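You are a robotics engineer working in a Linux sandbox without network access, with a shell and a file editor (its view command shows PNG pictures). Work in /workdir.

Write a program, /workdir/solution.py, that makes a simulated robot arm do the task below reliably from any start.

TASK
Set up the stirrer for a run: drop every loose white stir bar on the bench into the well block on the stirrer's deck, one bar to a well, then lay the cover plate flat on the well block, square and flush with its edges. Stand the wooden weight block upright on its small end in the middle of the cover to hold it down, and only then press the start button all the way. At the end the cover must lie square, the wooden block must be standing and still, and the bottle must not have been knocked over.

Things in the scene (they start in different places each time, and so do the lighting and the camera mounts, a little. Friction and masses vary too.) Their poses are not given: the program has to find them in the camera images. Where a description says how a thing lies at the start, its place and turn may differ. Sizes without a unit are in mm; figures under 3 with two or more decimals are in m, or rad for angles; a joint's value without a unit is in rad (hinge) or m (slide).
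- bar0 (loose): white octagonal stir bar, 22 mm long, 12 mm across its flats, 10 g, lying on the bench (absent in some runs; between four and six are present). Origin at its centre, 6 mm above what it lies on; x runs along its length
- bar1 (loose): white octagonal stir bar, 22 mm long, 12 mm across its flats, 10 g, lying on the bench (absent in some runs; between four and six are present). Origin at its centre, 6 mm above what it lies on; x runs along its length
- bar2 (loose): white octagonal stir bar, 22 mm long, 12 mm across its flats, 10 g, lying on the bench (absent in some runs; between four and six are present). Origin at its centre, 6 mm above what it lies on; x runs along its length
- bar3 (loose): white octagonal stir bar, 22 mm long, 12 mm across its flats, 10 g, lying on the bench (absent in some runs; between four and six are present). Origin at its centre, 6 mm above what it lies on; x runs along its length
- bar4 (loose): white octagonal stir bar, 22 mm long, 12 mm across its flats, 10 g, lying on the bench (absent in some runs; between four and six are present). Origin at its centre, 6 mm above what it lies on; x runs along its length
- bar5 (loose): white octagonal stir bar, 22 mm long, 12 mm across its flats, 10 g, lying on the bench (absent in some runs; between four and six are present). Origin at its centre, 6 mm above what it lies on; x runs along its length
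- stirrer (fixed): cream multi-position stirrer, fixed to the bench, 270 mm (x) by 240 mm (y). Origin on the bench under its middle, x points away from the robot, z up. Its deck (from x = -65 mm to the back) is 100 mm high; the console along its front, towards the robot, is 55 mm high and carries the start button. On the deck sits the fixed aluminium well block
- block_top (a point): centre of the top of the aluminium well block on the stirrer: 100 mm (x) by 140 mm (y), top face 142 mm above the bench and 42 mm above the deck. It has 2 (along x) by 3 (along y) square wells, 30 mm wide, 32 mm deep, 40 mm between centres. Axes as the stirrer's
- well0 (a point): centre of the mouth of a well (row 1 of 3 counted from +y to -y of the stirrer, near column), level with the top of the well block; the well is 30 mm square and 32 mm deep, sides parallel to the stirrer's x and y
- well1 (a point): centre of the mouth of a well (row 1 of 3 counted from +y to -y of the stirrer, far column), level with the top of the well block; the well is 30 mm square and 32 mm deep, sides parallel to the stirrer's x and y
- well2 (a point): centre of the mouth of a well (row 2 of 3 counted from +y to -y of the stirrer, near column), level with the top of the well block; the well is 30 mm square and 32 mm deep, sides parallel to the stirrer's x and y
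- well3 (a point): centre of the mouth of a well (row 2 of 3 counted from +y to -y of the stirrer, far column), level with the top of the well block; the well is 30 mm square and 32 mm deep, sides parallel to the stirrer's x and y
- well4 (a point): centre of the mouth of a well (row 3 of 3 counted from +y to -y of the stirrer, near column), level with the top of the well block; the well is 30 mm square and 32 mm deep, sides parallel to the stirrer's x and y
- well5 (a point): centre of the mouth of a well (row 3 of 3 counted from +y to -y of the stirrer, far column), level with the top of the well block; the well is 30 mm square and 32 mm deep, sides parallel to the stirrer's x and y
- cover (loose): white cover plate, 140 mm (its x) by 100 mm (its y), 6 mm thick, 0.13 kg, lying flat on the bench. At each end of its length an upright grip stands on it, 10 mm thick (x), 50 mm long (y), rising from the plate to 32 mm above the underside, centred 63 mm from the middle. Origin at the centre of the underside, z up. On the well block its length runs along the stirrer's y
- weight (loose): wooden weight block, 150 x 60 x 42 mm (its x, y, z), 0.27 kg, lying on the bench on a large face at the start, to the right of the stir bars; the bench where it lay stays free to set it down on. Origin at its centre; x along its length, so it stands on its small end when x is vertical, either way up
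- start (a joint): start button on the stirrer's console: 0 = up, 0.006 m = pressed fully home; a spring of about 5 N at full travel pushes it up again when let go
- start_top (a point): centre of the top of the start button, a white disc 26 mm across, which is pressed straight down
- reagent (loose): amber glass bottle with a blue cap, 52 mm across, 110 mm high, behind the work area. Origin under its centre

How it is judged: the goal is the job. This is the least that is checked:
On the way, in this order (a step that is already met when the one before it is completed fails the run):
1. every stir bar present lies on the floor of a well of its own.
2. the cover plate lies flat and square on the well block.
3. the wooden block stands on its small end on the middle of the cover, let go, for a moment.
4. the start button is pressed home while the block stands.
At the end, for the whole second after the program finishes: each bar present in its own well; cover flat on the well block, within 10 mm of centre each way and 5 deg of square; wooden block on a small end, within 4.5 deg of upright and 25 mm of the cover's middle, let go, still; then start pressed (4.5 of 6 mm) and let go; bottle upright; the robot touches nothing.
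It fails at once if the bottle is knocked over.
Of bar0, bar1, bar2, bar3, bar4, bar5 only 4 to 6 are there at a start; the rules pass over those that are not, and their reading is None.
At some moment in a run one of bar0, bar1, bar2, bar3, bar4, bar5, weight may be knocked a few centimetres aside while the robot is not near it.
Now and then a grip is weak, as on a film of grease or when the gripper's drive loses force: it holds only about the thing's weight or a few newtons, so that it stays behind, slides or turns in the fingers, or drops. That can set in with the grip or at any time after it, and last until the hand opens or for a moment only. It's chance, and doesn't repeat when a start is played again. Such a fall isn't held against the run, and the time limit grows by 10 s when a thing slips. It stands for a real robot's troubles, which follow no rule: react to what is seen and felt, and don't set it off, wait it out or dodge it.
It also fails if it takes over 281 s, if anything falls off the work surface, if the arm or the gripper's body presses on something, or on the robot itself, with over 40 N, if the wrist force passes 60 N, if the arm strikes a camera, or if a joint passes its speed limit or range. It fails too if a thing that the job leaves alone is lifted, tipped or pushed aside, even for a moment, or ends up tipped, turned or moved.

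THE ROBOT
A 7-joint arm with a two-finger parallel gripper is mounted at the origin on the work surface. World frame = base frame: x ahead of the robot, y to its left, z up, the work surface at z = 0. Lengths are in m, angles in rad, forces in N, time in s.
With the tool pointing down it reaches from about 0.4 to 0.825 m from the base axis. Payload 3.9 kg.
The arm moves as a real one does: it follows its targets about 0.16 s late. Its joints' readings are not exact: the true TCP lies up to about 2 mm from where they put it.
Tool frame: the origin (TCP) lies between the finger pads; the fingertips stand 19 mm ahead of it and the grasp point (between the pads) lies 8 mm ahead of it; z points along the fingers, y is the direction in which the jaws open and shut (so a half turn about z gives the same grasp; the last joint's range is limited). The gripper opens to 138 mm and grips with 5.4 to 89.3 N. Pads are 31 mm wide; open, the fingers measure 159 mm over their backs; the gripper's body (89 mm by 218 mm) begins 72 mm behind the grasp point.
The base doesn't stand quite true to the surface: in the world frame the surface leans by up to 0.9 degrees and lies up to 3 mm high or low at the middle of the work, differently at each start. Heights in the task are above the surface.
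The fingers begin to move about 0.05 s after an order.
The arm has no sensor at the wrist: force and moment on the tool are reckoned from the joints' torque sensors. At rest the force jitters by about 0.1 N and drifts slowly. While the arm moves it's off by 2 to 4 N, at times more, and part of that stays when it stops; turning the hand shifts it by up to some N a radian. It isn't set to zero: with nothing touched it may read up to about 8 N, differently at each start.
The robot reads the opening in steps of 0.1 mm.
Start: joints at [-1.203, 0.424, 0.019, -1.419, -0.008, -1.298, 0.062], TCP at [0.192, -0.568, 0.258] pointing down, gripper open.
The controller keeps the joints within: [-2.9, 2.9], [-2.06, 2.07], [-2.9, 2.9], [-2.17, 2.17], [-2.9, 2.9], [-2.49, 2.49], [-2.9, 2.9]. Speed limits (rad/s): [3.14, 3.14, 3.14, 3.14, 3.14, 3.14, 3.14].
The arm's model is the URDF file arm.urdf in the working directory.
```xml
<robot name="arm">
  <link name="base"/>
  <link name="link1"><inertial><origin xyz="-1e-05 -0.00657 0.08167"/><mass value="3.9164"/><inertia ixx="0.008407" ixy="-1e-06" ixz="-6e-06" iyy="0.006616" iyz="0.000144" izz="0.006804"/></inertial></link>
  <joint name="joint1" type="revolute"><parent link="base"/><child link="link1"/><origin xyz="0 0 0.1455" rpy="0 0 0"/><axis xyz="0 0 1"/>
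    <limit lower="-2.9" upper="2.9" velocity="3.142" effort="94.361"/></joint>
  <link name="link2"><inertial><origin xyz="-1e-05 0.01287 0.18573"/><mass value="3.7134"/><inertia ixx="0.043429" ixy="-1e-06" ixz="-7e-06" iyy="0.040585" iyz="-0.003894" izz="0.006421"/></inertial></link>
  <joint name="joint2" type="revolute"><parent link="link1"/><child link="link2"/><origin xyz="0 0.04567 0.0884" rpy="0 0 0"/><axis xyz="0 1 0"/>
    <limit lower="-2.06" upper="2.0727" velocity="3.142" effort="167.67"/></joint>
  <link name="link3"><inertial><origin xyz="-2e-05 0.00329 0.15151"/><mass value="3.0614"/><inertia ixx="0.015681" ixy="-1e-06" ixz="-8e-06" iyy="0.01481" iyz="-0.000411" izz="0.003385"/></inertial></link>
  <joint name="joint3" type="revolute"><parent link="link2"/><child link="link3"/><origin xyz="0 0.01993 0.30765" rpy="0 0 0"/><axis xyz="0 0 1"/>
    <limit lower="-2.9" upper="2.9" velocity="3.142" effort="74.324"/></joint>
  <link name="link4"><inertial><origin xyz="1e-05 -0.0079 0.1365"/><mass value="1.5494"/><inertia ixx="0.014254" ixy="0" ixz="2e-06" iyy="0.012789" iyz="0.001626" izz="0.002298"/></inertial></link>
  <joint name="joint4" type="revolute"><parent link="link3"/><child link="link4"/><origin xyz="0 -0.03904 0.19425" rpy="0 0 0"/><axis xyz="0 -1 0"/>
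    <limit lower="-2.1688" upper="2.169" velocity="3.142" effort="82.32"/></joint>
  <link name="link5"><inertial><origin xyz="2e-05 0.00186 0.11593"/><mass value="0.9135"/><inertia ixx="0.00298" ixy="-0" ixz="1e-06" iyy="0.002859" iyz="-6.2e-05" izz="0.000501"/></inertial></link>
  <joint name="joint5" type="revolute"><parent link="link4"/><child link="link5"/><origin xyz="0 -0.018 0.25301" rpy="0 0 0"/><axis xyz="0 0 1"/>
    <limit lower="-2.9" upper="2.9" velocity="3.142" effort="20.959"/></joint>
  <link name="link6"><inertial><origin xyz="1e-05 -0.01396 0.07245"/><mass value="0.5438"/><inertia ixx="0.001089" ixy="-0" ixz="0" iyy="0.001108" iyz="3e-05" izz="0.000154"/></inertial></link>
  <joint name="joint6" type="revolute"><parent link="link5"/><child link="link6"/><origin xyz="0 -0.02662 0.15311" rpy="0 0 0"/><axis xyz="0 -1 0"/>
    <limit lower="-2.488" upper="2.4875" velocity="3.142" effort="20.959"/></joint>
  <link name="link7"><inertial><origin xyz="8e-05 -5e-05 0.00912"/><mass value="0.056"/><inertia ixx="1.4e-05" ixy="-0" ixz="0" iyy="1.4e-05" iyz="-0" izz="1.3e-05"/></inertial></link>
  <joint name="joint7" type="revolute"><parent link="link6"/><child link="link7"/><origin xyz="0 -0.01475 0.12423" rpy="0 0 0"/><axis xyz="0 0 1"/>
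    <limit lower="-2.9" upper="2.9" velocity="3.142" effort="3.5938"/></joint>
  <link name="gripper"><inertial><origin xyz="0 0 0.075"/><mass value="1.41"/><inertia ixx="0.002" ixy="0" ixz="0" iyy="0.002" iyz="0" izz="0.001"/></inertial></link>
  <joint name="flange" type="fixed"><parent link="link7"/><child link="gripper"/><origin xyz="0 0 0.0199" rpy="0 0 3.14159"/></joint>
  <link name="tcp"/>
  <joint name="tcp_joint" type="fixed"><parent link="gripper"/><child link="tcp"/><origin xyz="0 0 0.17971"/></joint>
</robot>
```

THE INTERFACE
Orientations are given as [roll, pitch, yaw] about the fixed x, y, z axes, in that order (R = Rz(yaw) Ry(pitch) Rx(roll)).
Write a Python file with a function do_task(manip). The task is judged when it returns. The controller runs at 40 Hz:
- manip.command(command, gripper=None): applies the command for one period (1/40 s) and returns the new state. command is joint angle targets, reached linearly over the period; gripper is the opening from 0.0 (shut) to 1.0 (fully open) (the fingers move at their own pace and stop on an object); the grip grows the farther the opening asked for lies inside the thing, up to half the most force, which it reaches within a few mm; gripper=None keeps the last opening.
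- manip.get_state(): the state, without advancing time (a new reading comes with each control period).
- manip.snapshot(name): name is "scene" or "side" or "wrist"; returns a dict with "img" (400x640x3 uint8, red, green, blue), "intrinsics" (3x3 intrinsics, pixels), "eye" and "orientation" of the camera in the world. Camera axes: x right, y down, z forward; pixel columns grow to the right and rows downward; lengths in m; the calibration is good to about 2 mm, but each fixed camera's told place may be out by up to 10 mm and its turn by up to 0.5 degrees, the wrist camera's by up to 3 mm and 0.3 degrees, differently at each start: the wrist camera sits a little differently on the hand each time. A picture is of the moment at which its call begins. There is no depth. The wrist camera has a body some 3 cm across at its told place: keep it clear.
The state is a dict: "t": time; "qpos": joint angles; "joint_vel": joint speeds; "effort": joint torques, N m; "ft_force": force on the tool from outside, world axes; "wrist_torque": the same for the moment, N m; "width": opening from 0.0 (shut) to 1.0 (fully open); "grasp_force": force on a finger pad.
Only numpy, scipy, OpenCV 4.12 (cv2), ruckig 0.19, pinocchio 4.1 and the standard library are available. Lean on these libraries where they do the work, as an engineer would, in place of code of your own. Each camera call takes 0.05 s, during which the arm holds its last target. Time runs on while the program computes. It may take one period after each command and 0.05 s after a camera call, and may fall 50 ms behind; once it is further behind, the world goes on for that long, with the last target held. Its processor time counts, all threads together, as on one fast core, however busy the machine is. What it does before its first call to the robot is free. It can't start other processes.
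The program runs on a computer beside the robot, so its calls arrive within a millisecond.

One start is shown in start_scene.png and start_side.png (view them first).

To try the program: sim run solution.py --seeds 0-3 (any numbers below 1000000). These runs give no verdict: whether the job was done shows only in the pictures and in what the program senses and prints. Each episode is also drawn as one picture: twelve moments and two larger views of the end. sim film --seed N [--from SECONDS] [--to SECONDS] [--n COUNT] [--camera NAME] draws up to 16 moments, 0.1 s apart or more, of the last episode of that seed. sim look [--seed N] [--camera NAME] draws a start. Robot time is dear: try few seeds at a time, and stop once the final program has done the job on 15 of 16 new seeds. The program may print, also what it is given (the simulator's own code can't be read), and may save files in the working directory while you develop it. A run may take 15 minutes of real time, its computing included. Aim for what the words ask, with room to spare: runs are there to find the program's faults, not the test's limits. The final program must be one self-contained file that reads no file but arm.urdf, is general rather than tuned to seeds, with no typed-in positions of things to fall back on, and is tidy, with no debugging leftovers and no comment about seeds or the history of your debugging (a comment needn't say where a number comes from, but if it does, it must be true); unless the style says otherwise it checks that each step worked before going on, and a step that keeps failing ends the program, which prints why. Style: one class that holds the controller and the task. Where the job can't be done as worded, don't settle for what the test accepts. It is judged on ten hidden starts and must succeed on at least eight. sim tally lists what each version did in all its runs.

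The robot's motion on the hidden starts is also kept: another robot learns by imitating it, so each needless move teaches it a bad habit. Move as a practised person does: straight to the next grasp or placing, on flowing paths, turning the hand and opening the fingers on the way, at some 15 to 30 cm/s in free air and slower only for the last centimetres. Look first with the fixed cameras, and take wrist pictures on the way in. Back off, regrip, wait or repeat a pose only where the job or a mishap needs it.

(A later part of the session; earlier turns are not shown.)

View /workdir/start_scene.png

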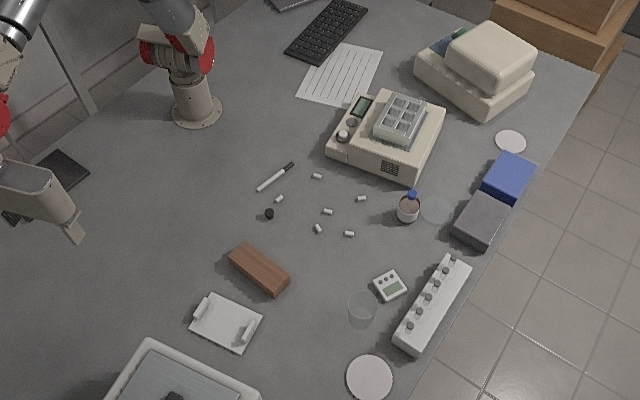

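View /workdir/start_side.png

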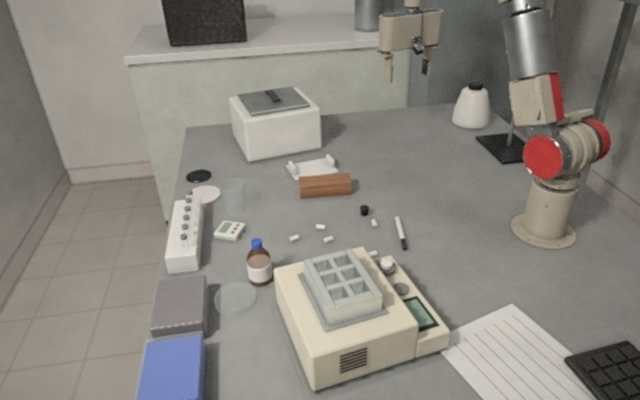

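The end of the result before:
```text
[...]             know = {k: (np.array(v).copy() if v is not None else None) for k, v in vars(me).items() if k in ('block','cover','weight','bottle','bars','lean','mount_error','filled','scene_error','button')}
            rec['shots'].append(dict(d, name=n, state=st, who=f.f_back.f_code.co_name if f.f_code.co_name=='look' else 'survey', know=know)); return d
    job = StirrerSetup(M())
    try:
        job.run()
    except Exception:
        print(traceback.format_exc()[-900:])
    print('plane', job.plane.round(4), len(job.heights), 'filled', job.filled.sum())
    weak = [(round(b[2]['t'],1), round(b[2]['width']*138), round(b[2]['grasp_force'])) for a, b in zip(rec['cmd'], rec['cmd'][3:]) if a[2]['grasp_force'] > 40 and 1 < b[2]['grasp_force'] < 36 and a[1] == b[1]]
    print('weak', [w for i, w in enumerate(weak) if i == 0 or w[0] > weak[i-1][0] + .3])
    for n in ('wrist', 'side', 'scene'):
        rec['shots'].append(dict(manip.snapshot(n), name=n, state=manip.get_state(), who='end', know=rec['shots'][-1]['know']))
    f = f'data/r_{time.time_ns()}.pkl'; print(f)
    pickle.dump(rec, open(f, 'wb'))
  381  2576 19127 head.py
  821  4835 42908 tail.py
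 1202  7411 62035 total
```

```bash
cd /workdir && cat an.py b9.py b11.py fake.py show.py; ls data pics; sim tally
```

View /workdir/start_scene.png

```text
import sys,pickle
from solution import *
from kin import fk
np.set_printoptions(precision=1,suppress=True,linewidth=170)
def load(seed): return pickle.load(open(f'data/run_{int(seed):03d}.pkl','rb'))
def wv(s):
    v=make_view(s);T=fk(s['state']['qpos']);v.hand=T;w=s['state']['width']*STROKE
    if s['name']=='wrist':
        v.T[:3,3]-=T[:3,:3]@s['know']['mount_error'];v.free[305:]=0
        v=hide(v,[apply(T,x) for x in StirrerSetup.hand_shapes(None,w)],3)
    elif s['name']=='scene' and s['know']['scene_error'] is not None: v.T[:2,3]-=s['know']['scene_error']
    return v
def desc(T): return f"{T[:3,3]*1000} {np.degrees(pin.rpy.matrixToRpy(T[:3,:3]))}"
from an import *
def feats(view,block):
    across = np.linspace(-0.0135, 0.0135, 24)
    floor = np.array(list(itertools.product(across, across, [-0.024])))
    eye = apply(np.linalg.inv(block), view.T[:3, 3])
    warm=cv2.blur(view.warm,(7,7));g=np.abs(gradient(cv2.GaussianBlur(np.log(view.grey+10),(0,0),1.2))).astype(np.float32)
    ref=project(view,apply(block,np.array([(x,y,0) for x in(-.042,0,.042) for y in np.linspace(-.06,.06,13)])));ref=np.median(sample(warm,ref)[sample(view.free,ref)==255])
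    out=[]
    for k, well in enumerate(WELLS):
        at_mouth = floor + (eye - well - floor) * 0.024 / (eye[2] + 0.024)
        pixels = project(view, apply(block, well + floor))
        shown = (np.abs(at_mouth[:, :2]).max(1) < 0.013) & (sample(view.free, pixels) == 255)
        out.append((np.percentile(sample(warm,pixels)[shown],88)-ref,100*np.percentile(sample(g,pixels)[shown],92),shown.mean()) if shown.mean()>.35 else None)
    return out
F=[];E=[]
for sd in sys.argv[1:]:
    r=load(sd)
    for i,s in enumerate(r['shots']):
        if s['name']=='wrist' and s['who'] in('check_well',):
            n=s['know']['filled'].sum()
            for k,f in enumerate(feats(wv(s),s['know']['block'])):
                if f: (F if k<n else E).append((*f,int(sd),i,k))
F=np.array(F);E=np.array(E)
for nm,X,o in(('full',F,1),('empty',E,-1)):
    print(nm,len(X),np.percentile(X[:,:2],[0,5,25,50,75,95,100],axis=0).T);print(X[np.argsort(o*(X[:,0]+X[:,1]))[:6]])
from an import *
import time
class M:
    def __init__(s,d): s.d=d
    def get_state(s): return s.d[0]['state']
    def snapshot(s,n): return next(x for x in s.d if x['name']==n)
tm={}
def T(n,f):
    t=time.perf_counter();o=f();tm.setdefault(n,[]).append(time.perf_counter()-t);return o
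for sd in sys.argv[1:]:
    r=load(sd);j=StirrerSetup(M(r['shots']));T('survey',j.survey);j.block=r['shots'][-1]['know']['block'];j.button=r['shots'][-1]['know']['button']
    for i,s in enumerate(r['shots']):
        if s['name']=='wrist' and s['who'] in('check_well','drop_bar','fetch_bar'):
            T('make',lambda:make_view(s));v=T('wv',lambda:wv(s));j.bars=[];T('strays',lambda:j.update_strays(v))
            if j.bars: print(sd,i,s['who'],[apply(np.linalg.inv(j.block),b[:3,3])*1000 for b in j.bars])
            T('bars',lambda:j.update_bars(v,True));T('scores',lambda:well_scores(v,j.block));T('fit',lambda:fit_resting(v,v.grey,MOUTHS,j.block,(5,4,2,2)))
            T('search',lambda:search_flat([v], MOUTHS, (j.block, (0.19, 0.19)), (-2.5, 0, 2.5), 0.002))
            for b in j.bars[:1]: g=T('plan',lambda:j.plan_bar_grasp(b));j.path=j.path[:1];T('route',lambda:j.route(g.pose,j.obstacles()))
        if s['name']=='scene': v=wv(s);T('scene bars',lambda:j.update_bars(v));T('weight',lambda:j.find_weight(v,0,RESTS[:1]))
print({k:(round(np.median(v)*1000,1),round(np.max(v)*1000)) for k,v in tm.items()})
# kinematic dry run on a saved start: catches coding errors without robot time
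import sys,pickle,numpy as np,time
from solution import *
import solution
d=pickle.load(open(f'data/start_{int(sys.argv[1]):03d}.pkl','rb'))
class M:
    def __init__(s): s.st=dict(d['state']);s.n=0;s.t=time.process_time();s.Q=[]
    def get_state(s): return s.st
    def command(s,q,g):
        s.n+=1;s.Q.append(q);s.st=dict(s.st,qpos=q.copy(),t=s.n/40,width=max(g,(job.opening+.01)/.138) if job.gripping else g);return s.st
    def snapshot(s,n): return d[n]
m=M();job=StirrerSetup(m);job.gripping=False
g0=job.grip;r0=job.release
def grip(*a): job.gripping=True;g0(*a);return True
def release(o): job.gripping=False;r0(o)
job.grip=grip;job.release=release
job.survey();job.scene_error=np.zeros(2)
job.update_bars=lambda *a,**k:None;job.see_block=lambda v:job.heights.update(block=np.zeros(4));job.see_bottle=lambda v:None;job.watch_bench=lambda:None;job.update_strays=lambda v:None;job.check_weight=lambda:None
solution.fit_resting=lambda v,i,p,T,*a:(T,1);solution.search_flat=lambda v,p,patch,*a:(1,patch[0].copy());job.survey=lambda:None
job.press_start=(lambda f:lambda:(f(),setattr(job,'pressed',True))[1])(job.press_start)
pb=job.plan_bar_grasp
def plan(b,like=None):
    g=pb(b,like)
    if like is not None and g is not None: print('   grasp room %.0f turn %.0f tilt %.2f yaw %.0f'%(g.room*1000,np.degrees(wrap(g.pose[3]-yaw_of(b),np.pi)),g.pose[4],np.degrees(g.pose[3]))) if g.cost>.003 or g.room<.008 else 0
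    return g
job.plan_bar_grasp=plan
import builtins;solution.print=lambda *a:None if str(a[0]).startswith('DBG') else builtins.print(*a)
job.run()
Q=np.array(m.Q);print('   ',(np.abs(np.diff(Q,axis=0)).max(0)*40).round(1),np.abs(Q).max(0).round(2))
import sys,pickle
from solution import *
from kin import fk
r=pickle.load(open(f'data/run_{int(sys.argv[1]):03d}.pkl','rb'))
lo,hi=(float(sys.argv[2]),float(sys.argv[3])) if len(sys.argv)>2 else (0,999)
ims=[]
for i,s in enumerate(r['shots']):
    if (s['name']=='wrist' or len(sys.argv)>4) and lo<=s['state']['t']<=hi:
        im=np.ascontiguousarray(s['img'][:335 if len(sys.argv)<5 else 400,:,::-1]);cv2.putText(im,f"{i} {s['who']} {s['state']['t']:.1f}",(5,325),0,.6,(0,255,255),1);ims.append(cv2.resize(im,None,fx=.75,fy=.75,interpolation=cv2.INTER_AREA))
ims+=[ims[0]*0]*(-len(ims)%4)
cv2.imwrite('m.png',np.vstack([np.hstack(ims[i:i+4]) for i in range(0,len(ims),4)]))
# traces
C=r['cmd'];t=np.array([c[2]['t'] for c in C]);P=np.array([fk(c[2]['qpos'])[:3,3] for c in C]);v=np.linalg.norm(np.gradient(P,t,axis=0),axis=1)
k=(t>=lo)&(t<=hi);T0,T1=t[k][0],t[k][-1];im=np.full((1000,1900,3),255,np.uint8)
def pl(y,base,sc,col,lab):
    cv2.line(im,(0,base),(1900,base),(200,200,200));cv2.polylines(im,[np.c_[(t[k]-T0)/(T1-T0)*1890,base-y[k]*sc].astype(np.int32)],False,col);cv2.putText(im,lab,(2,base+12),0,.45,col)
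for s in np.arange(np.ceil(T0),T1,1 if T1-T0<25 else 5): x=int((s-T0)/(T1-T0)*1890);cv2.line(im,(x,0),(x,1000),(230,230,230));cv2.putText(im,f'{s:.0f}',(x,995),0,.4,(0,0,0))
pl(P[:,2],270,1000,(255,0,0),'z');pl(v,470,500,(0,0,255),'speed 0.4=200px');pl(np.array([c[2]['ft_force'][2] for c in C]),650,5,(0,120,0),'Fz 5px/N');pl(np.array([c[2]['width']*138 for c in C]),820,1.5,(120,0,120),'width');pl(np.array([c[2]['grasp_force'] for c in C]),960,2,(0,0,0),'grasp')
cv2.imwrite('m0.png',im)
data:
R.pkl
old_002.pkl
old_003.pkl
p0_1799218347407605956.pkl
p1_1799218527802869727.pkl
p1_1799218527976007395.pkl
run_003.pkl
run_004.pkl
run_005.pkl
run_006.pkl
start_000.pkl
start_001.pkl
start_002.pkl
start_003.pkl
start_004.pkl
start_005.pkl
start_006.pkl
start_007.pkl
start_008.pkl
start_009.pkl
start_010.pkl
start_011.pkl
start_012.pkl
start_013.pkl
start_014.pkl
start_015.pkl
start_016.pkl
start_017.pkl
start_018.pkl
start_019.pkl
start_020.pkl
start_021.pkl
start_022.pkl
start_023.pkl
touch_002.pkl
touch_003.pkl
touch_004.pkl
trk.pkl

pics:
film_28_2.png
film_31_2.png
film_31_3.png
film_31_4.png
film_35_3.png
film_35_4.png
film_35_5.png
film_35_6.png
film_36_3.png
film_37_3.png
film_3_1.png
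film_3_2.png
look_1.png
look_2.png
look_3.png
look_4.png
look_5.png
look_6.png
look_7.png
part_0_2.png
part_1_2.png
version 1, probe0.py: 1 runs, on seeds 1; peak wrist force 3 N, highest fall 0 mm, largest shift of a thing to be left alone 0 mm
version 2, probe1.py: 2 runs, on seeds 1-2; peak wrist force 4 N, highest fall 0 mm, largest shift of a thing to be left alone 0 mm
version 3, probe0.py: 24 runs, on seeds 0-23; peak wrist force 3 N, highest fall 0 mm, largest shift of a thing to be left alone 0 mm
version 4, dev.py: 1 runs, on seeds 2; peak wrist force 34 N, highest fall 17 mm, largest shift of a thing to be left alone 0 mm
version 5, dev.py: 3 runs, on seeds 2-4; peak wrist force 13 N, highest fall 0 mm, largest shift of a thing to be left alone 0 mm
version 6, dev.py: 4 runs, on seeds 3-6; peak wrist force 30 N, highest fall 25 mm, largest shift of a thing to be left alone 0 mm
version 7, dev.py: 1 runs, on seeds 3; peak wrist force 6 N, highest fall 0 mm, largest shift of a thing to be left alone 0 mm
version 8, dev.py: 1 runs, on seeds 3; peak wrist force 4 N, highest fall 0 mm, largest shift of a thing to be left alone 0 mm
The program as it stands hasn't run.
```

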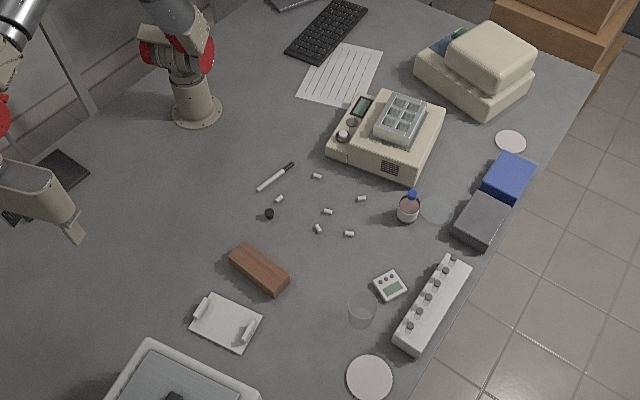

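```bash
cd /workdir && export OPENBLAS_NUM_THREADS=1 && cat head.py tail.py > solution.py && python show.py 4 && python b11.py 3 4 5 6; cat b10.py
```

View /workdir/m.png

View /workdir/pics/film_35_4.png

```text
3 10 check_well [array([39.7, 59.2,  6. ])]
5 4 drop_bar [array([-38.9,  56.5,   6. ])]
5 8 drop_bar [array([-131.9,   -4.5,  -81. ])]
{'survey': (np.float64(181.3), 208), 'scene bars': (np.float64(34.8), 58), 'weight': (np.float64(11.1), 20), 'make': (np.float64(3.0), 4), 'wv': (np.float64(3.2), 4), 'strays': (np.float64(9.5), 20), 'bars': (np.float64(9.3), 16), 'scores': (np.float64(6.0), 9), 'fit': (np.float64(7.5), 14), 'search': (np.float64(3.1), 5), 'plan': (np.float64(7.0), 24), 'route': (np.float64(4.1), 7)}
from an import *
for sd in sys.argv[1:]:
    r=load(sd);C=r['cmd'];K=r['shots'][-1]['know'];t=np.array([c[2]['t'] for c in C]);P=np.array([c[3][:3] for c in C])
    v=np.linalg.norm(np.diff(P,axis=0),axis=1)*40
    who=lambda tt:min(r['shots'],key=lambda s:abs(s['state']['t']-tt))['who']
    print(sd,'stalls',[(round(t[i],1),round(t[i+1]-t[i]-.025,2),round(v[i],2),who(t[i])) for i in np.flatnonzero(np.diff(t)>.085)])
    z0=K['button'][2,3]+TIP
    print('   press',[(round((z0-fk(c[2]['qpos'])[2,3])*1000,1),round(c[2]['ft_force'][2]),round(c[2]['grasp_force'],1)) for c in C[-120:] if z0-fk(c[2]['qpos'])[2,3]>-.004][::2])
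```

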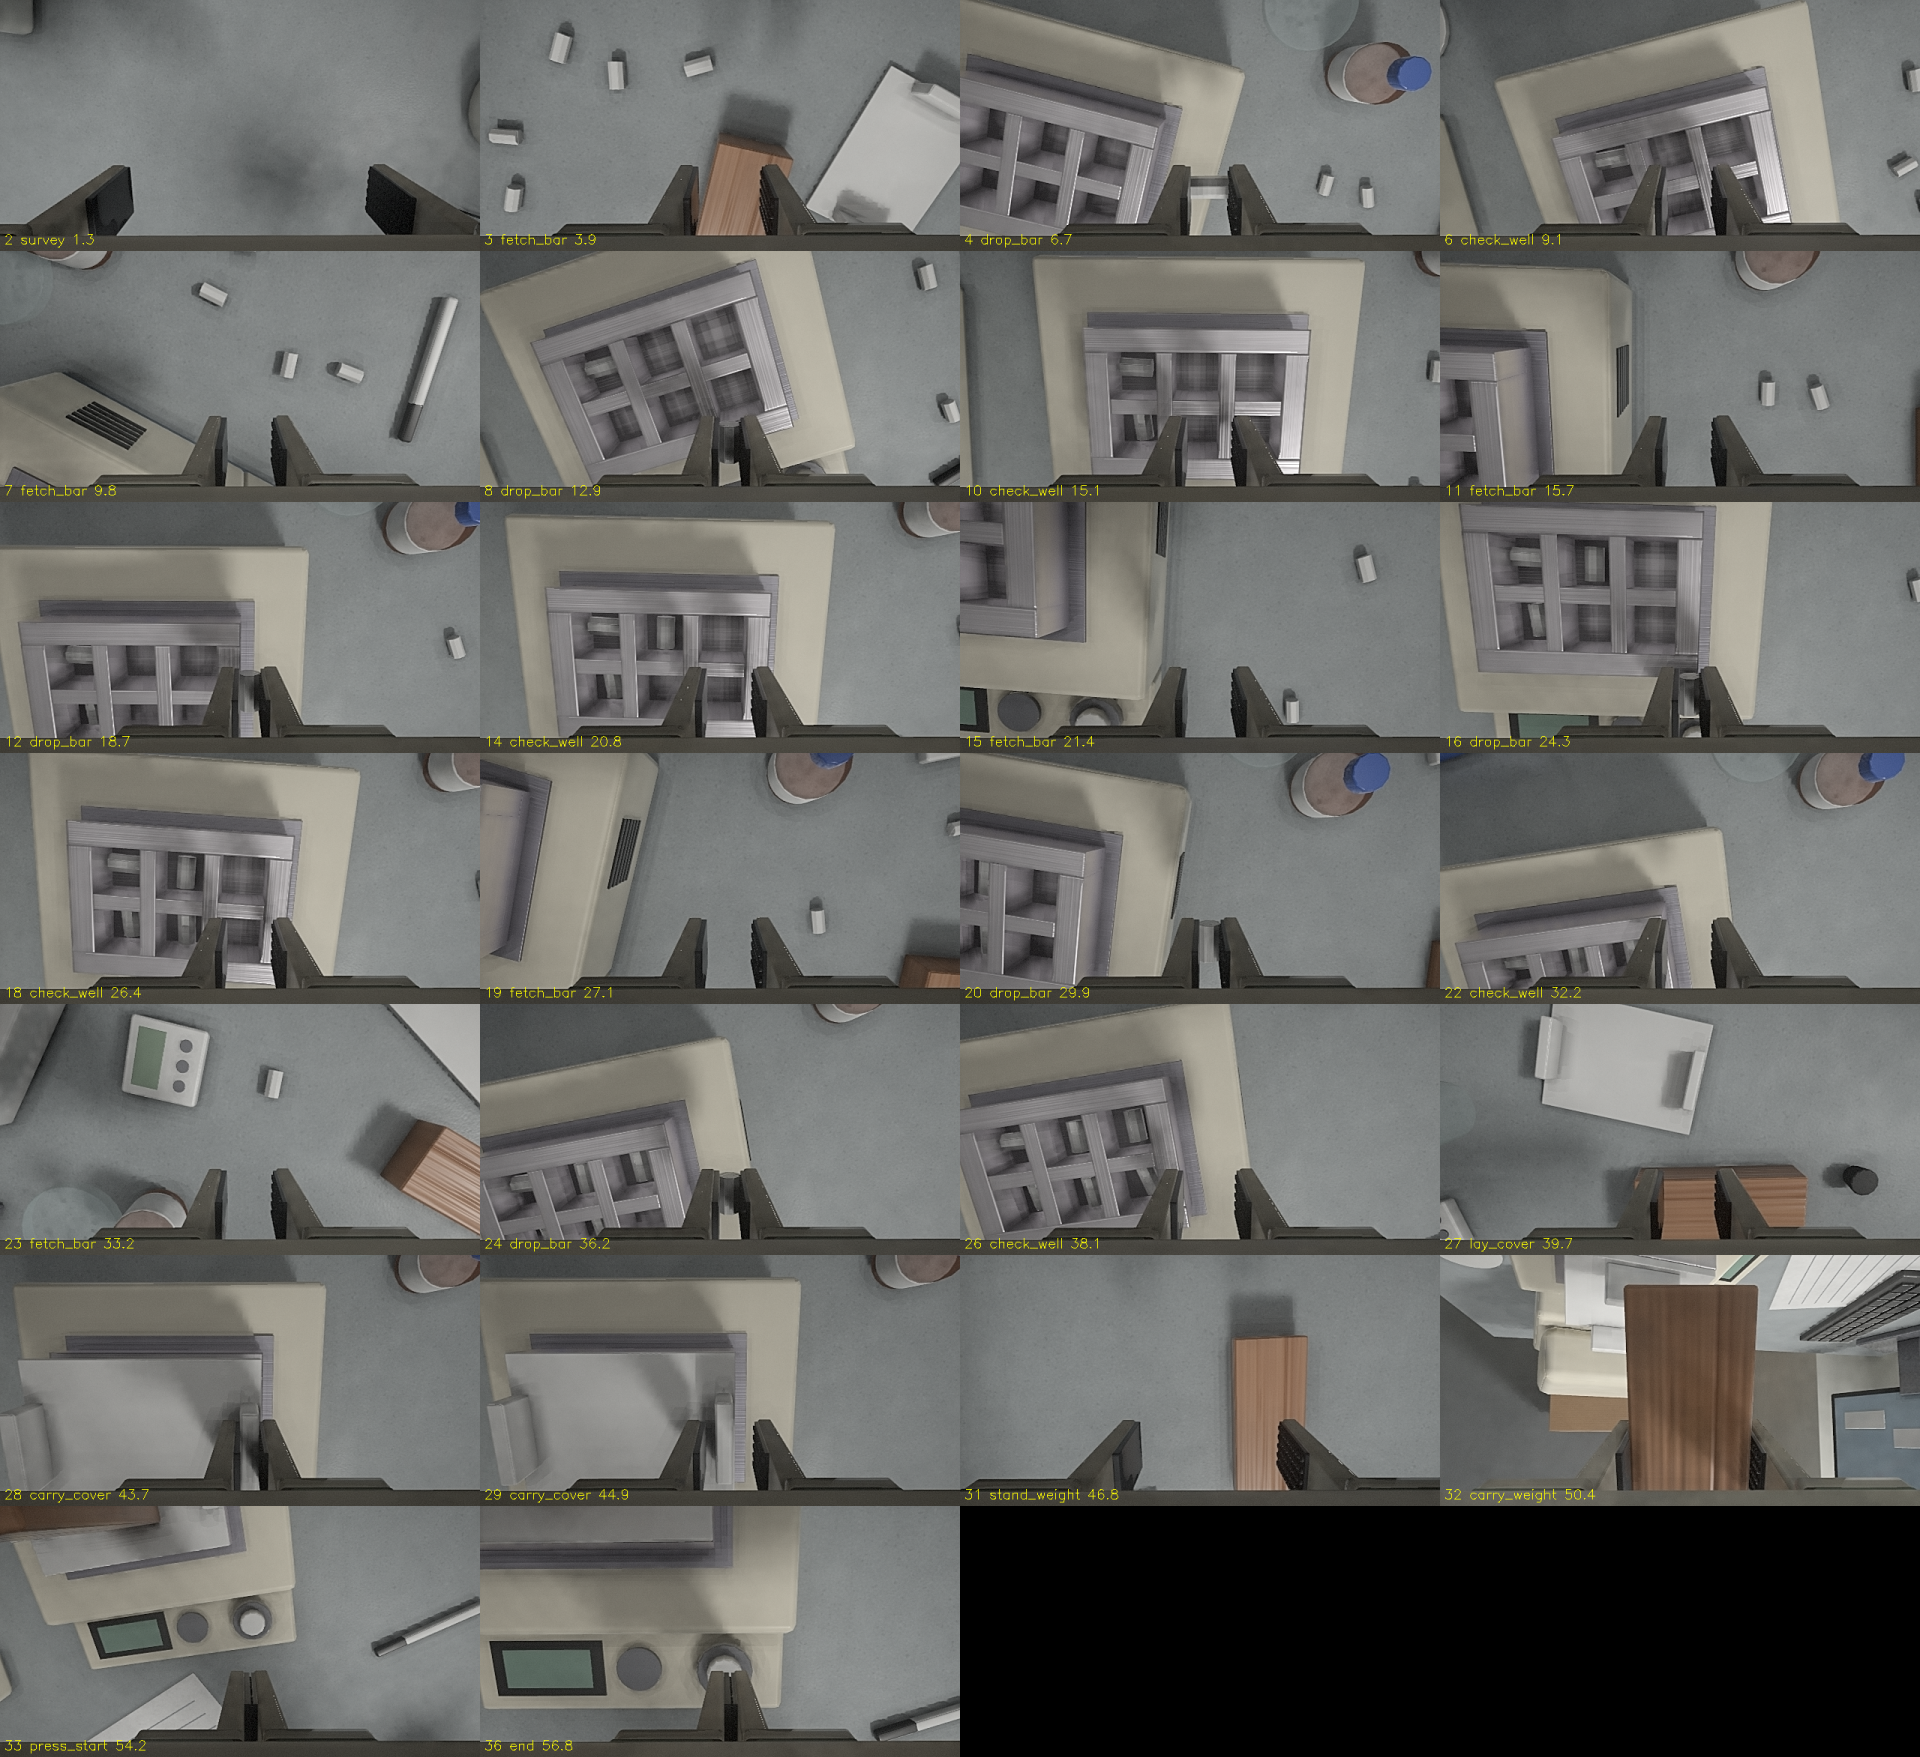

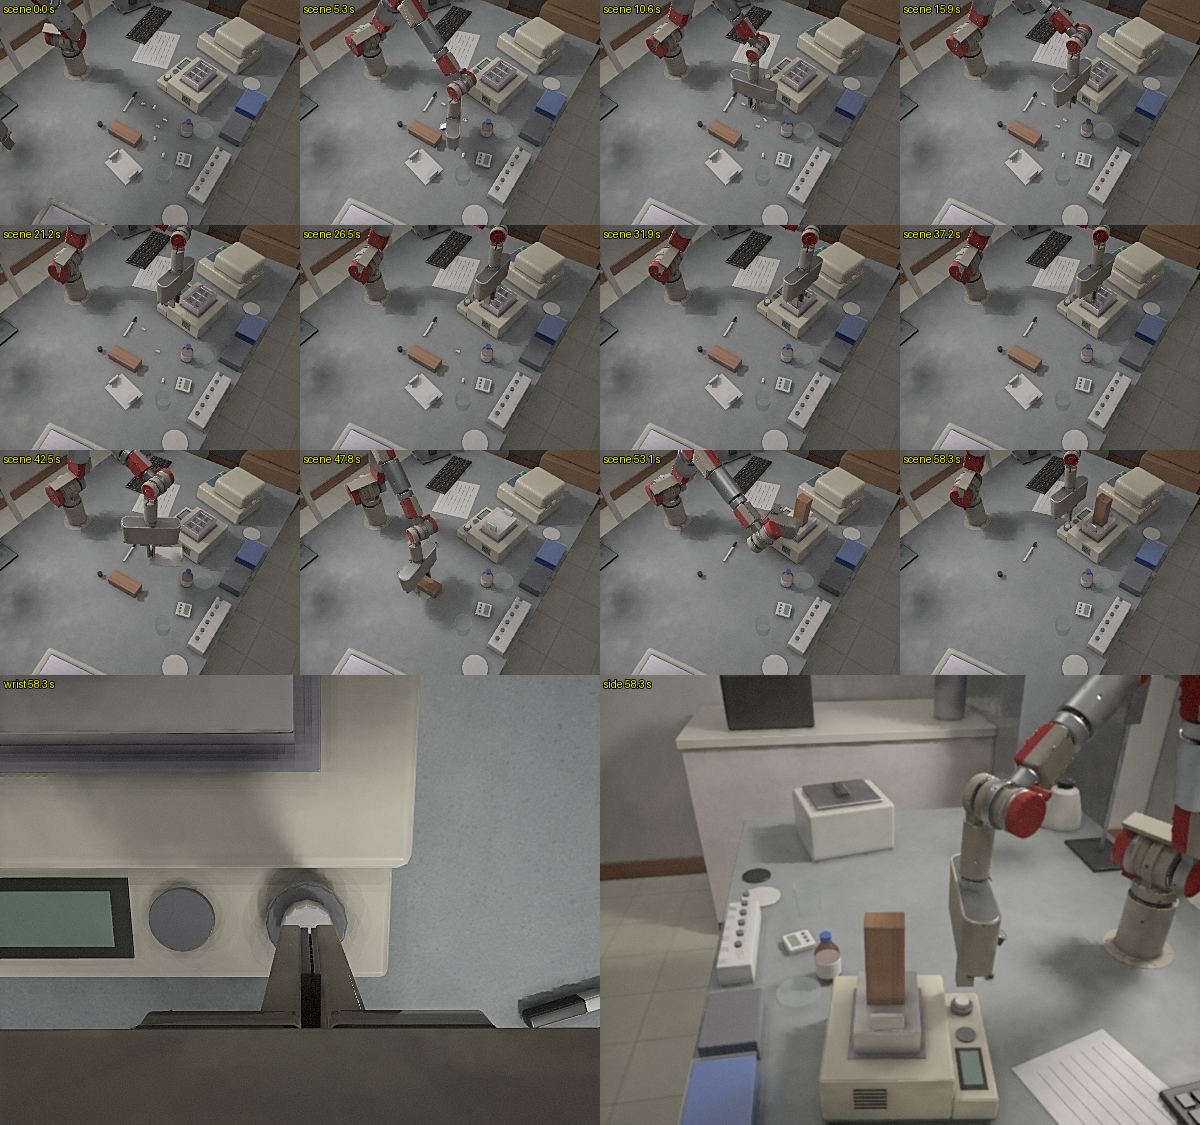

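```bash
cd /workdir && export OPENBLAS_NUM_THREADS=1 && python b10.py 3 4 5 && cat > b12.py <<'E'
from an import *
for sd in sys.argv[1:]:
    C=load(sd)['cmd'];g=np.array([c[1] for c in C])*138;w=np.array([c[2]['width'] for c in C])*138;f=np.array([c[2]['grasp_force'] for c in C]);t=np.array([c[2]['t'] for c in C])
    sq=(w-g>3)&(f>0.5)
    e=np.flatnonzero(np.diff(np.r_[0,sq,0])).reshape(-1,2)
    for a,b in e:
        if b-a>5:
            odd=f[a+6:b-1].min(initial=99)<40
            print(sd,'%.1f-%.1f'%(t[a],t[b-1]),'w %.1f..%.1f'%(w[a+4:b-1].min(),w[a+4:b-1].max()),f[a:a+7].round(0),f[a+7:b:4].round(0) if odd else '')
E
python b12.py 3 4 5 6
```

```text
3 stalls [(np.float64(7.3), np.float64(0.11), np.float64(0.02), 'watch_bench'), (np.float64(14.1), np.float64(0.1), np.float64(0.02), 'watch_bench'), (np.float64(25.3), np.float64(0.12), np.float64(0.38), 'drop_bar'), (np.float64(46.7), np.float64(0.12), np.float64(0.07), 'carry_cover'), (np.float64(52.9), np.float64(0.12), np.float64(0.43), 'carry_weight')]
   press [(np.float64(-3.9), -1, 0.0), (np.float64(-2.6), -1, 0.0), (np.float64(-1.3), 0, 0.0), (np.float64(-0.1), -1, 0.8), (np.float64(0.8), 1, 0.9), (np.float64(1.8), 2, 1.2), (np.float64(2.8), 3, 1.5), (np.float64(3.8), 4, 1.8), (np.float64(4.9), 4, 2.1), (np.float64(5.9), 3, 2.4), (np.float64(6.1), 11, 6.0), (np.float64(6.2), 17, 9.5), (np.float64(6.2), 17, 9.1), (np.float64(6.2), 18, 9.8), (np.float64(6.2), 17, 9.2), (np.float64(6.2), 17, 9.2), (np.float64(6.2), 17, 9.4), (np.float64(6.2), 15, 8.6), (np.float64(5.9), 3, 2.4), (np.float64(4.6), 0, 2.0), (np.float64(1.4), 1, 1.0), (np.float64(-3.2), -2, 0.0)]
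4 stalls [(np.float64(54.2), np.float64(0.16), np.float64(0.34), 'press_start')]
   press [(np.float64(-3.5), -1, 0.0), (np.float64(-2.3), 1, 0.9), (np.float64(-1.2), 2, 1.3), (np.float64(0.0), 2, 1.6), (np.float64(1.1), 4, 1.9), (np.float64(2.2), 2, 2.2), (np.float64(3.0), 10, 6.6), (np.float64(3.1), 14, 7.1), (np.float64(3.1), 17, 9.0), (np.float64(3.2), 18, 9.2), (np.float64(3.1), 18, 9.0), (np.float64(3.2), 18, 9.3), (np.float64(3.1), 17, 8.8), (np.float64(3.1), 15, 7.9), (np.float64(3.1), 14, 7.1), (np.float64(2.7), 2, 2.3), (np.float64(0.8), -1, 1.7), (np.float64(-3.1), 0, 0.6)]
5 stalls [(np.float64(18.9), np.float64(0.12), np.float64(0.46), 'drop_bar'), (np.float64(26.6), np.float64(0.12), np.float64(0.02), 'watch_bench'), (np.float64(31.9), np.float64(0.1), np.float64(0.38), 'drop_bar'), (np.float64(41.3), np.float64(0.14), np.float64(0.07), 'carry_cover'), (np.float64(51.9), np.float64(0.11), np.float64(0.34), 'press_start')]
   press [(np.float64(-4.0), -2, 0.0), (np.float64(-2.6), -2, 0.0), (np.float64(-1.3), -1, 0.0), (np.float64(-0.2), 0, 0.7), (np.float64(0.7), 2, 1.0), (np.float64(1.8), 2, 1.3), (np.float64(2.8), 2, 1.6), (np.float64(3.8), 3, 1.9), (np.float64(4.8), 3, 2.2), (np.float64(5.8), 8, 5.7), (np.float64(5.9), 13, 7.3), (np.float64(5.9), 17, 9.1), (np.float64(5.9), 15, 7.6), (np.float64(5.9), 15, 7.3), (np.float64(5.9), 16, 7.9), (np.float64(5.9), 16, 7.5), (np.float64(5.9), 16, 7.6), (np.float64(5.8), 14, 6.8), (np.float64(5.4), 4, 2.3), (np.float64(3.3), 1, 1.7), (np.float64(-0.7), -2, 0.3)]
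3 3.8-7.2 w 11.4..15.1 [ 4.  7.  6.  6.  5. 45. 45.] 
3 11.0-14.0 w 11.5..11.5 [45. 45. 45. 45. 45. 45. 45.] 
3 17.4-20.5 w 11.5..11.5 [45. 45. 45. 45. 45. 45. 45.] 
3 23.7-26.5 w 11.5..11.5 [45. 45. 45. 45. 45. 45. 45.] 
3 30.0-33.4 w 10.8..12.0 [45. 45. 45. 45. 45. 45. 45.] [45. 45. 45. 45. 45. 45. 45. 45. 45. 45. 45. 45. 45. 45. 45. 45. 45. 45. 45.  3. 46. 45. 45. 45. 45. 45. 45. 45. 45. 45. 45. 45.]
3 43.5-47.4 w 9.8..10.0 [45. 45. 45. 45. 45. 45. 45.] 
3 50.9-54.0 w 60.1..60.1 [45. 45. 45. 45. 45. 45. 45.] 
4 5.0-8.1 w 21.5..25.1 [ 3.  2.  6.  3.  5. 49. 49.] 
4 11.2-14.1 w 11.5..11.5 [45. 45. 45. 45. 45. 45. 45.] 
4 17.1-19.8 w 11.5..11.5 [45. 45. 45. 45. 45. 45. 45.] 
4 22.5-25.4 w 11.5..15.1 [ 9. 11. 12. 11. 11. 48. 46.] 
4 28.6-31.2 w 11.5..11.5 [45. 45. 45. 45. 45. 45. 45.] 
4 34.3-37.1 w 11.4..11.4 [45. 45. 45. 45. 45. 45. 45.] 
4 40.9-44.3 w 9.8..9.8 [45. 45. 45. 45. 45. 45. 45.] 
4 48.3-51.3 w 60.1..60.1 [45. 45. 45. 45. 45. 45. 45.] 
5 5.1-8.5 w 11.5..11.8 [ 7.  9. 10.  4. 46. 46. 48.] [47. 47. 20. 18. 19. 19. 19. 19. 19. 19. 19. 19. 19. 19. 19. 19. 19. 19. 19. 19. 19. 19. 19. 19. 19. 19. 19. 19. 19. 19. 19. 19.]
5 11.3-14.3 w 10.4..10.4 [45. 45. 45. 45. 45. 45. 45.] 
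5 17.3-20.5 w 21.3..21.3 [45. 45. 45. 45. 45. 45. 45.] 
5 23.5-26.4 w 21.3..21.3 [45. 45. 45. 45. 45. 45. 45.] 
5 30.1-33.3 w 11.5..11.5 [45. 45. 45. 45. 45. 45. 45.] 
5 37.9-42.0 w 9.8..9.8 [45. 45. 45. 45. 45. 45. 45.] 
5 45.9-49.0 w 60.1..60.1 [45. 45. 45. 45. 45. 45. 45.] 
6 5.1-8.3 w 11.5..15.1 [ 8. 10. 13. 14. 11. 50. 49.] 
6 11.5-14.2 w 11.4..11.4 [45. 45. 45. 45. 45. 45. 45.] 
6 18.0-20.8 w 21.3..21.3 [45. 45. 45. 45. 45. 45. 45.] 
6 23.8-26.5 w 21.5..21.5 [45. 45. 45. 45. 45. 45. 45.] 
6 30.1-32.8 w 21.3..21.3 [45. 45. 45. 45. 45. 45. 45.] 
6 37.0-40.5 w 21.2..21.2 [45. 45. 45. 45. 45. 45. 45.] 
6 45.9-49.4 w 9.8..9.8 [45. 45. 45. 45. 45. 45. 45.] 
6 54.0-57.4 w 60.1..60.1 [45. 45. 45. 45. 45. 45. 45.]
```

```bash
cd /workdir && export OPENBLAS_NUM_THREADS=1 && cat > b13.py <<'E'
from an import *
for sd in range(24):
    d=pickle.load(open(f'data/start_{sd:03d}.pkl','rb'))
    class M:
        def get_state(s): return d['state']
        def snapshot(s,n): return d[n]
    j=StirrerSetup(M());j.survey();s=np.linspace(0,1,50)[:,None]
    f=lambda T:np.linalg.norm(T[:2,3]+s*(j.block[:2,3]-T[:2,3])-j.bottle[:2,3],axis=1).min()*1000
    print(sd,'block',j.block[:2,3]*1000,'bottle',j.bottle[:2,3]*1000,'cover',j.cover[:2,3]*1000,'weight',j.weight[:2,3]*1000,'%.0f %.0f'%(f(j.cover),f(j.weight)),apply(np.linalg.inv(j.block),j.button[:3,3])*1000)
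E
python b13.py; python show.py 4 38 58
```

View /workdir/m0.png

```text
0 block [587.1 243.3] bottle [611.  -28.5] cover [ 541.5 -370.7] weight [ 505.  -232.5] 44 70 [-134.  -77.  -66.]
1 block [594.7 271.4] bottle [644.   94.5] cover [ 518.7 -476.8] weight [ 530.1 -146.8] 67 76 [-132.  -75.  -66.]
2 block [573.4 241.9] bottle [680.  -13.5] cover [ 410.3 -421.4] weight [ 571.3 -311.1] 165 108 [-132.  -77.  -66.]
3 block [568.9 226.1] bottle [707.  -55.5] cover [ 545.1 -388.9] weight [ 599.7 -234.8] 149 119 [-130.  -77.  -66.]
4 block [601.3 247.9] bottle [692.   -4.5] cover [ 543.1 -299.1] weight [ 464.1 -176.3] 117 164 [-134.  -77.  -66.]
5 block [601.  253.5] bottle [626.   40.5] cover [ 398.  -443.5] weight [ 525.2 -210.9] 84 59 [-134.  -75.  -66.]
6 block [590.9 242.2] bottle [632.  -94.5] cover [ 470.5 -302.5] weight [ 665.5 -251.5] 113 10 [-132.  -77.  -66.]
7 block [590.  272.4] bottle [614.   -4.5] cover [ 449.3 -404.5] weight [ 584.7 -302.4] 80 27 [-132.  -77.  -66.]
8 block [598.4 257.2] bottle [647.  -10.5] cover [ 651.5 -251. ] weight [ 505.3 -119.9] 21 111 [-132.  -75.  -66.]
9 block [604.1 246.7] bottle [653.  -55.5] cover [ 430.6 -465.3] weight [ 540.6 -335.7] 119 81 [-128.  -25.  -66.]
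10 block [617.8 239.4] bottle [707.    4.5] cover [ 442.4 -388.8] weight [ 586.9 -264.9] 149 103 [-132.  -77.  -66.]
11 block [586.2 256.1] bottle [635.  -94.5] cover [ 496.6 -430.7] weight [ 579.5 -268.3] 94 53 [-132.  -77.  -66.]
12 block [586.1 250. ] bottle [629.    4.5] cover [ 598.6 -304.4] weight [ 680.9 -158.4] 37 14 [-130.  -75.  -66.]
13 block [609.3 259.1] bottle [665.  -16.5] cover [ 446.4 -446.2] weight [ 645.4 -149.3] 116 31 [-132.  -77.  -66.]
14 block [599.9 252.2] bottle [647.   10.5] cover [ 513.7 -368.9] weight [ 460.7 -183.9] 80 118 [-132.  -77.  -66.]
15 block [601.  254.8] bottle [692.  -76.5] cover [ 471.9 -321.8] weight [ 650.2 -205.4] 161 55 [-132.  -75.  -66.]
16 block [599.8 241.1] bottle [641.  -55.5] cover [ 515.6 -459.5] weight [ 611.5 -286.2] 76 35 [-130.  -75.  -66.]
17 block [596.2 247.2] bottle [716.  -49.5] cover [ 504.  -402.3] weight [ 613.3 -306.6] 160 111 [-132.  -77.  -66.]
18 block [592.8 254.5] bottle [668.   46.5] cover [ 588.8 -385.8] weight [ 577.7 -135.3] 77 83 [-130.  -77.  -66.]
19 block [571.8 266.8] bottle [641.   19.5] cover [ 504.  -473.1] weight [ 559.9 -324.4] 91 74 [-130.  -79.  -66.]
20 block [586.1 235.7] bottle [662.   10.5] cover [ 525.4 -435.2] weight [ 587.6 -231.9] 96 75 [-130.  -77.  -66.]
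21 block [596.4 263.5] bottle [587.  -52.5] cover [ 529.8 -338.6] weight [ 436.4 -212.3] 26 92 [-134.  -77.  -66.]
22 block [579.  232.5] bottle [626.  -76.5] cover [ 404.8 -419.4] weight [ 525.3 -282.7] 125 79 [-132.  -75.  -66.]
23 block [597.2 252.5] bottle [701.  -67.5] cover [ 605.2 -255.5] weight [429.8 -88.1] 99 234 [-130.  -77.  -66.]
```

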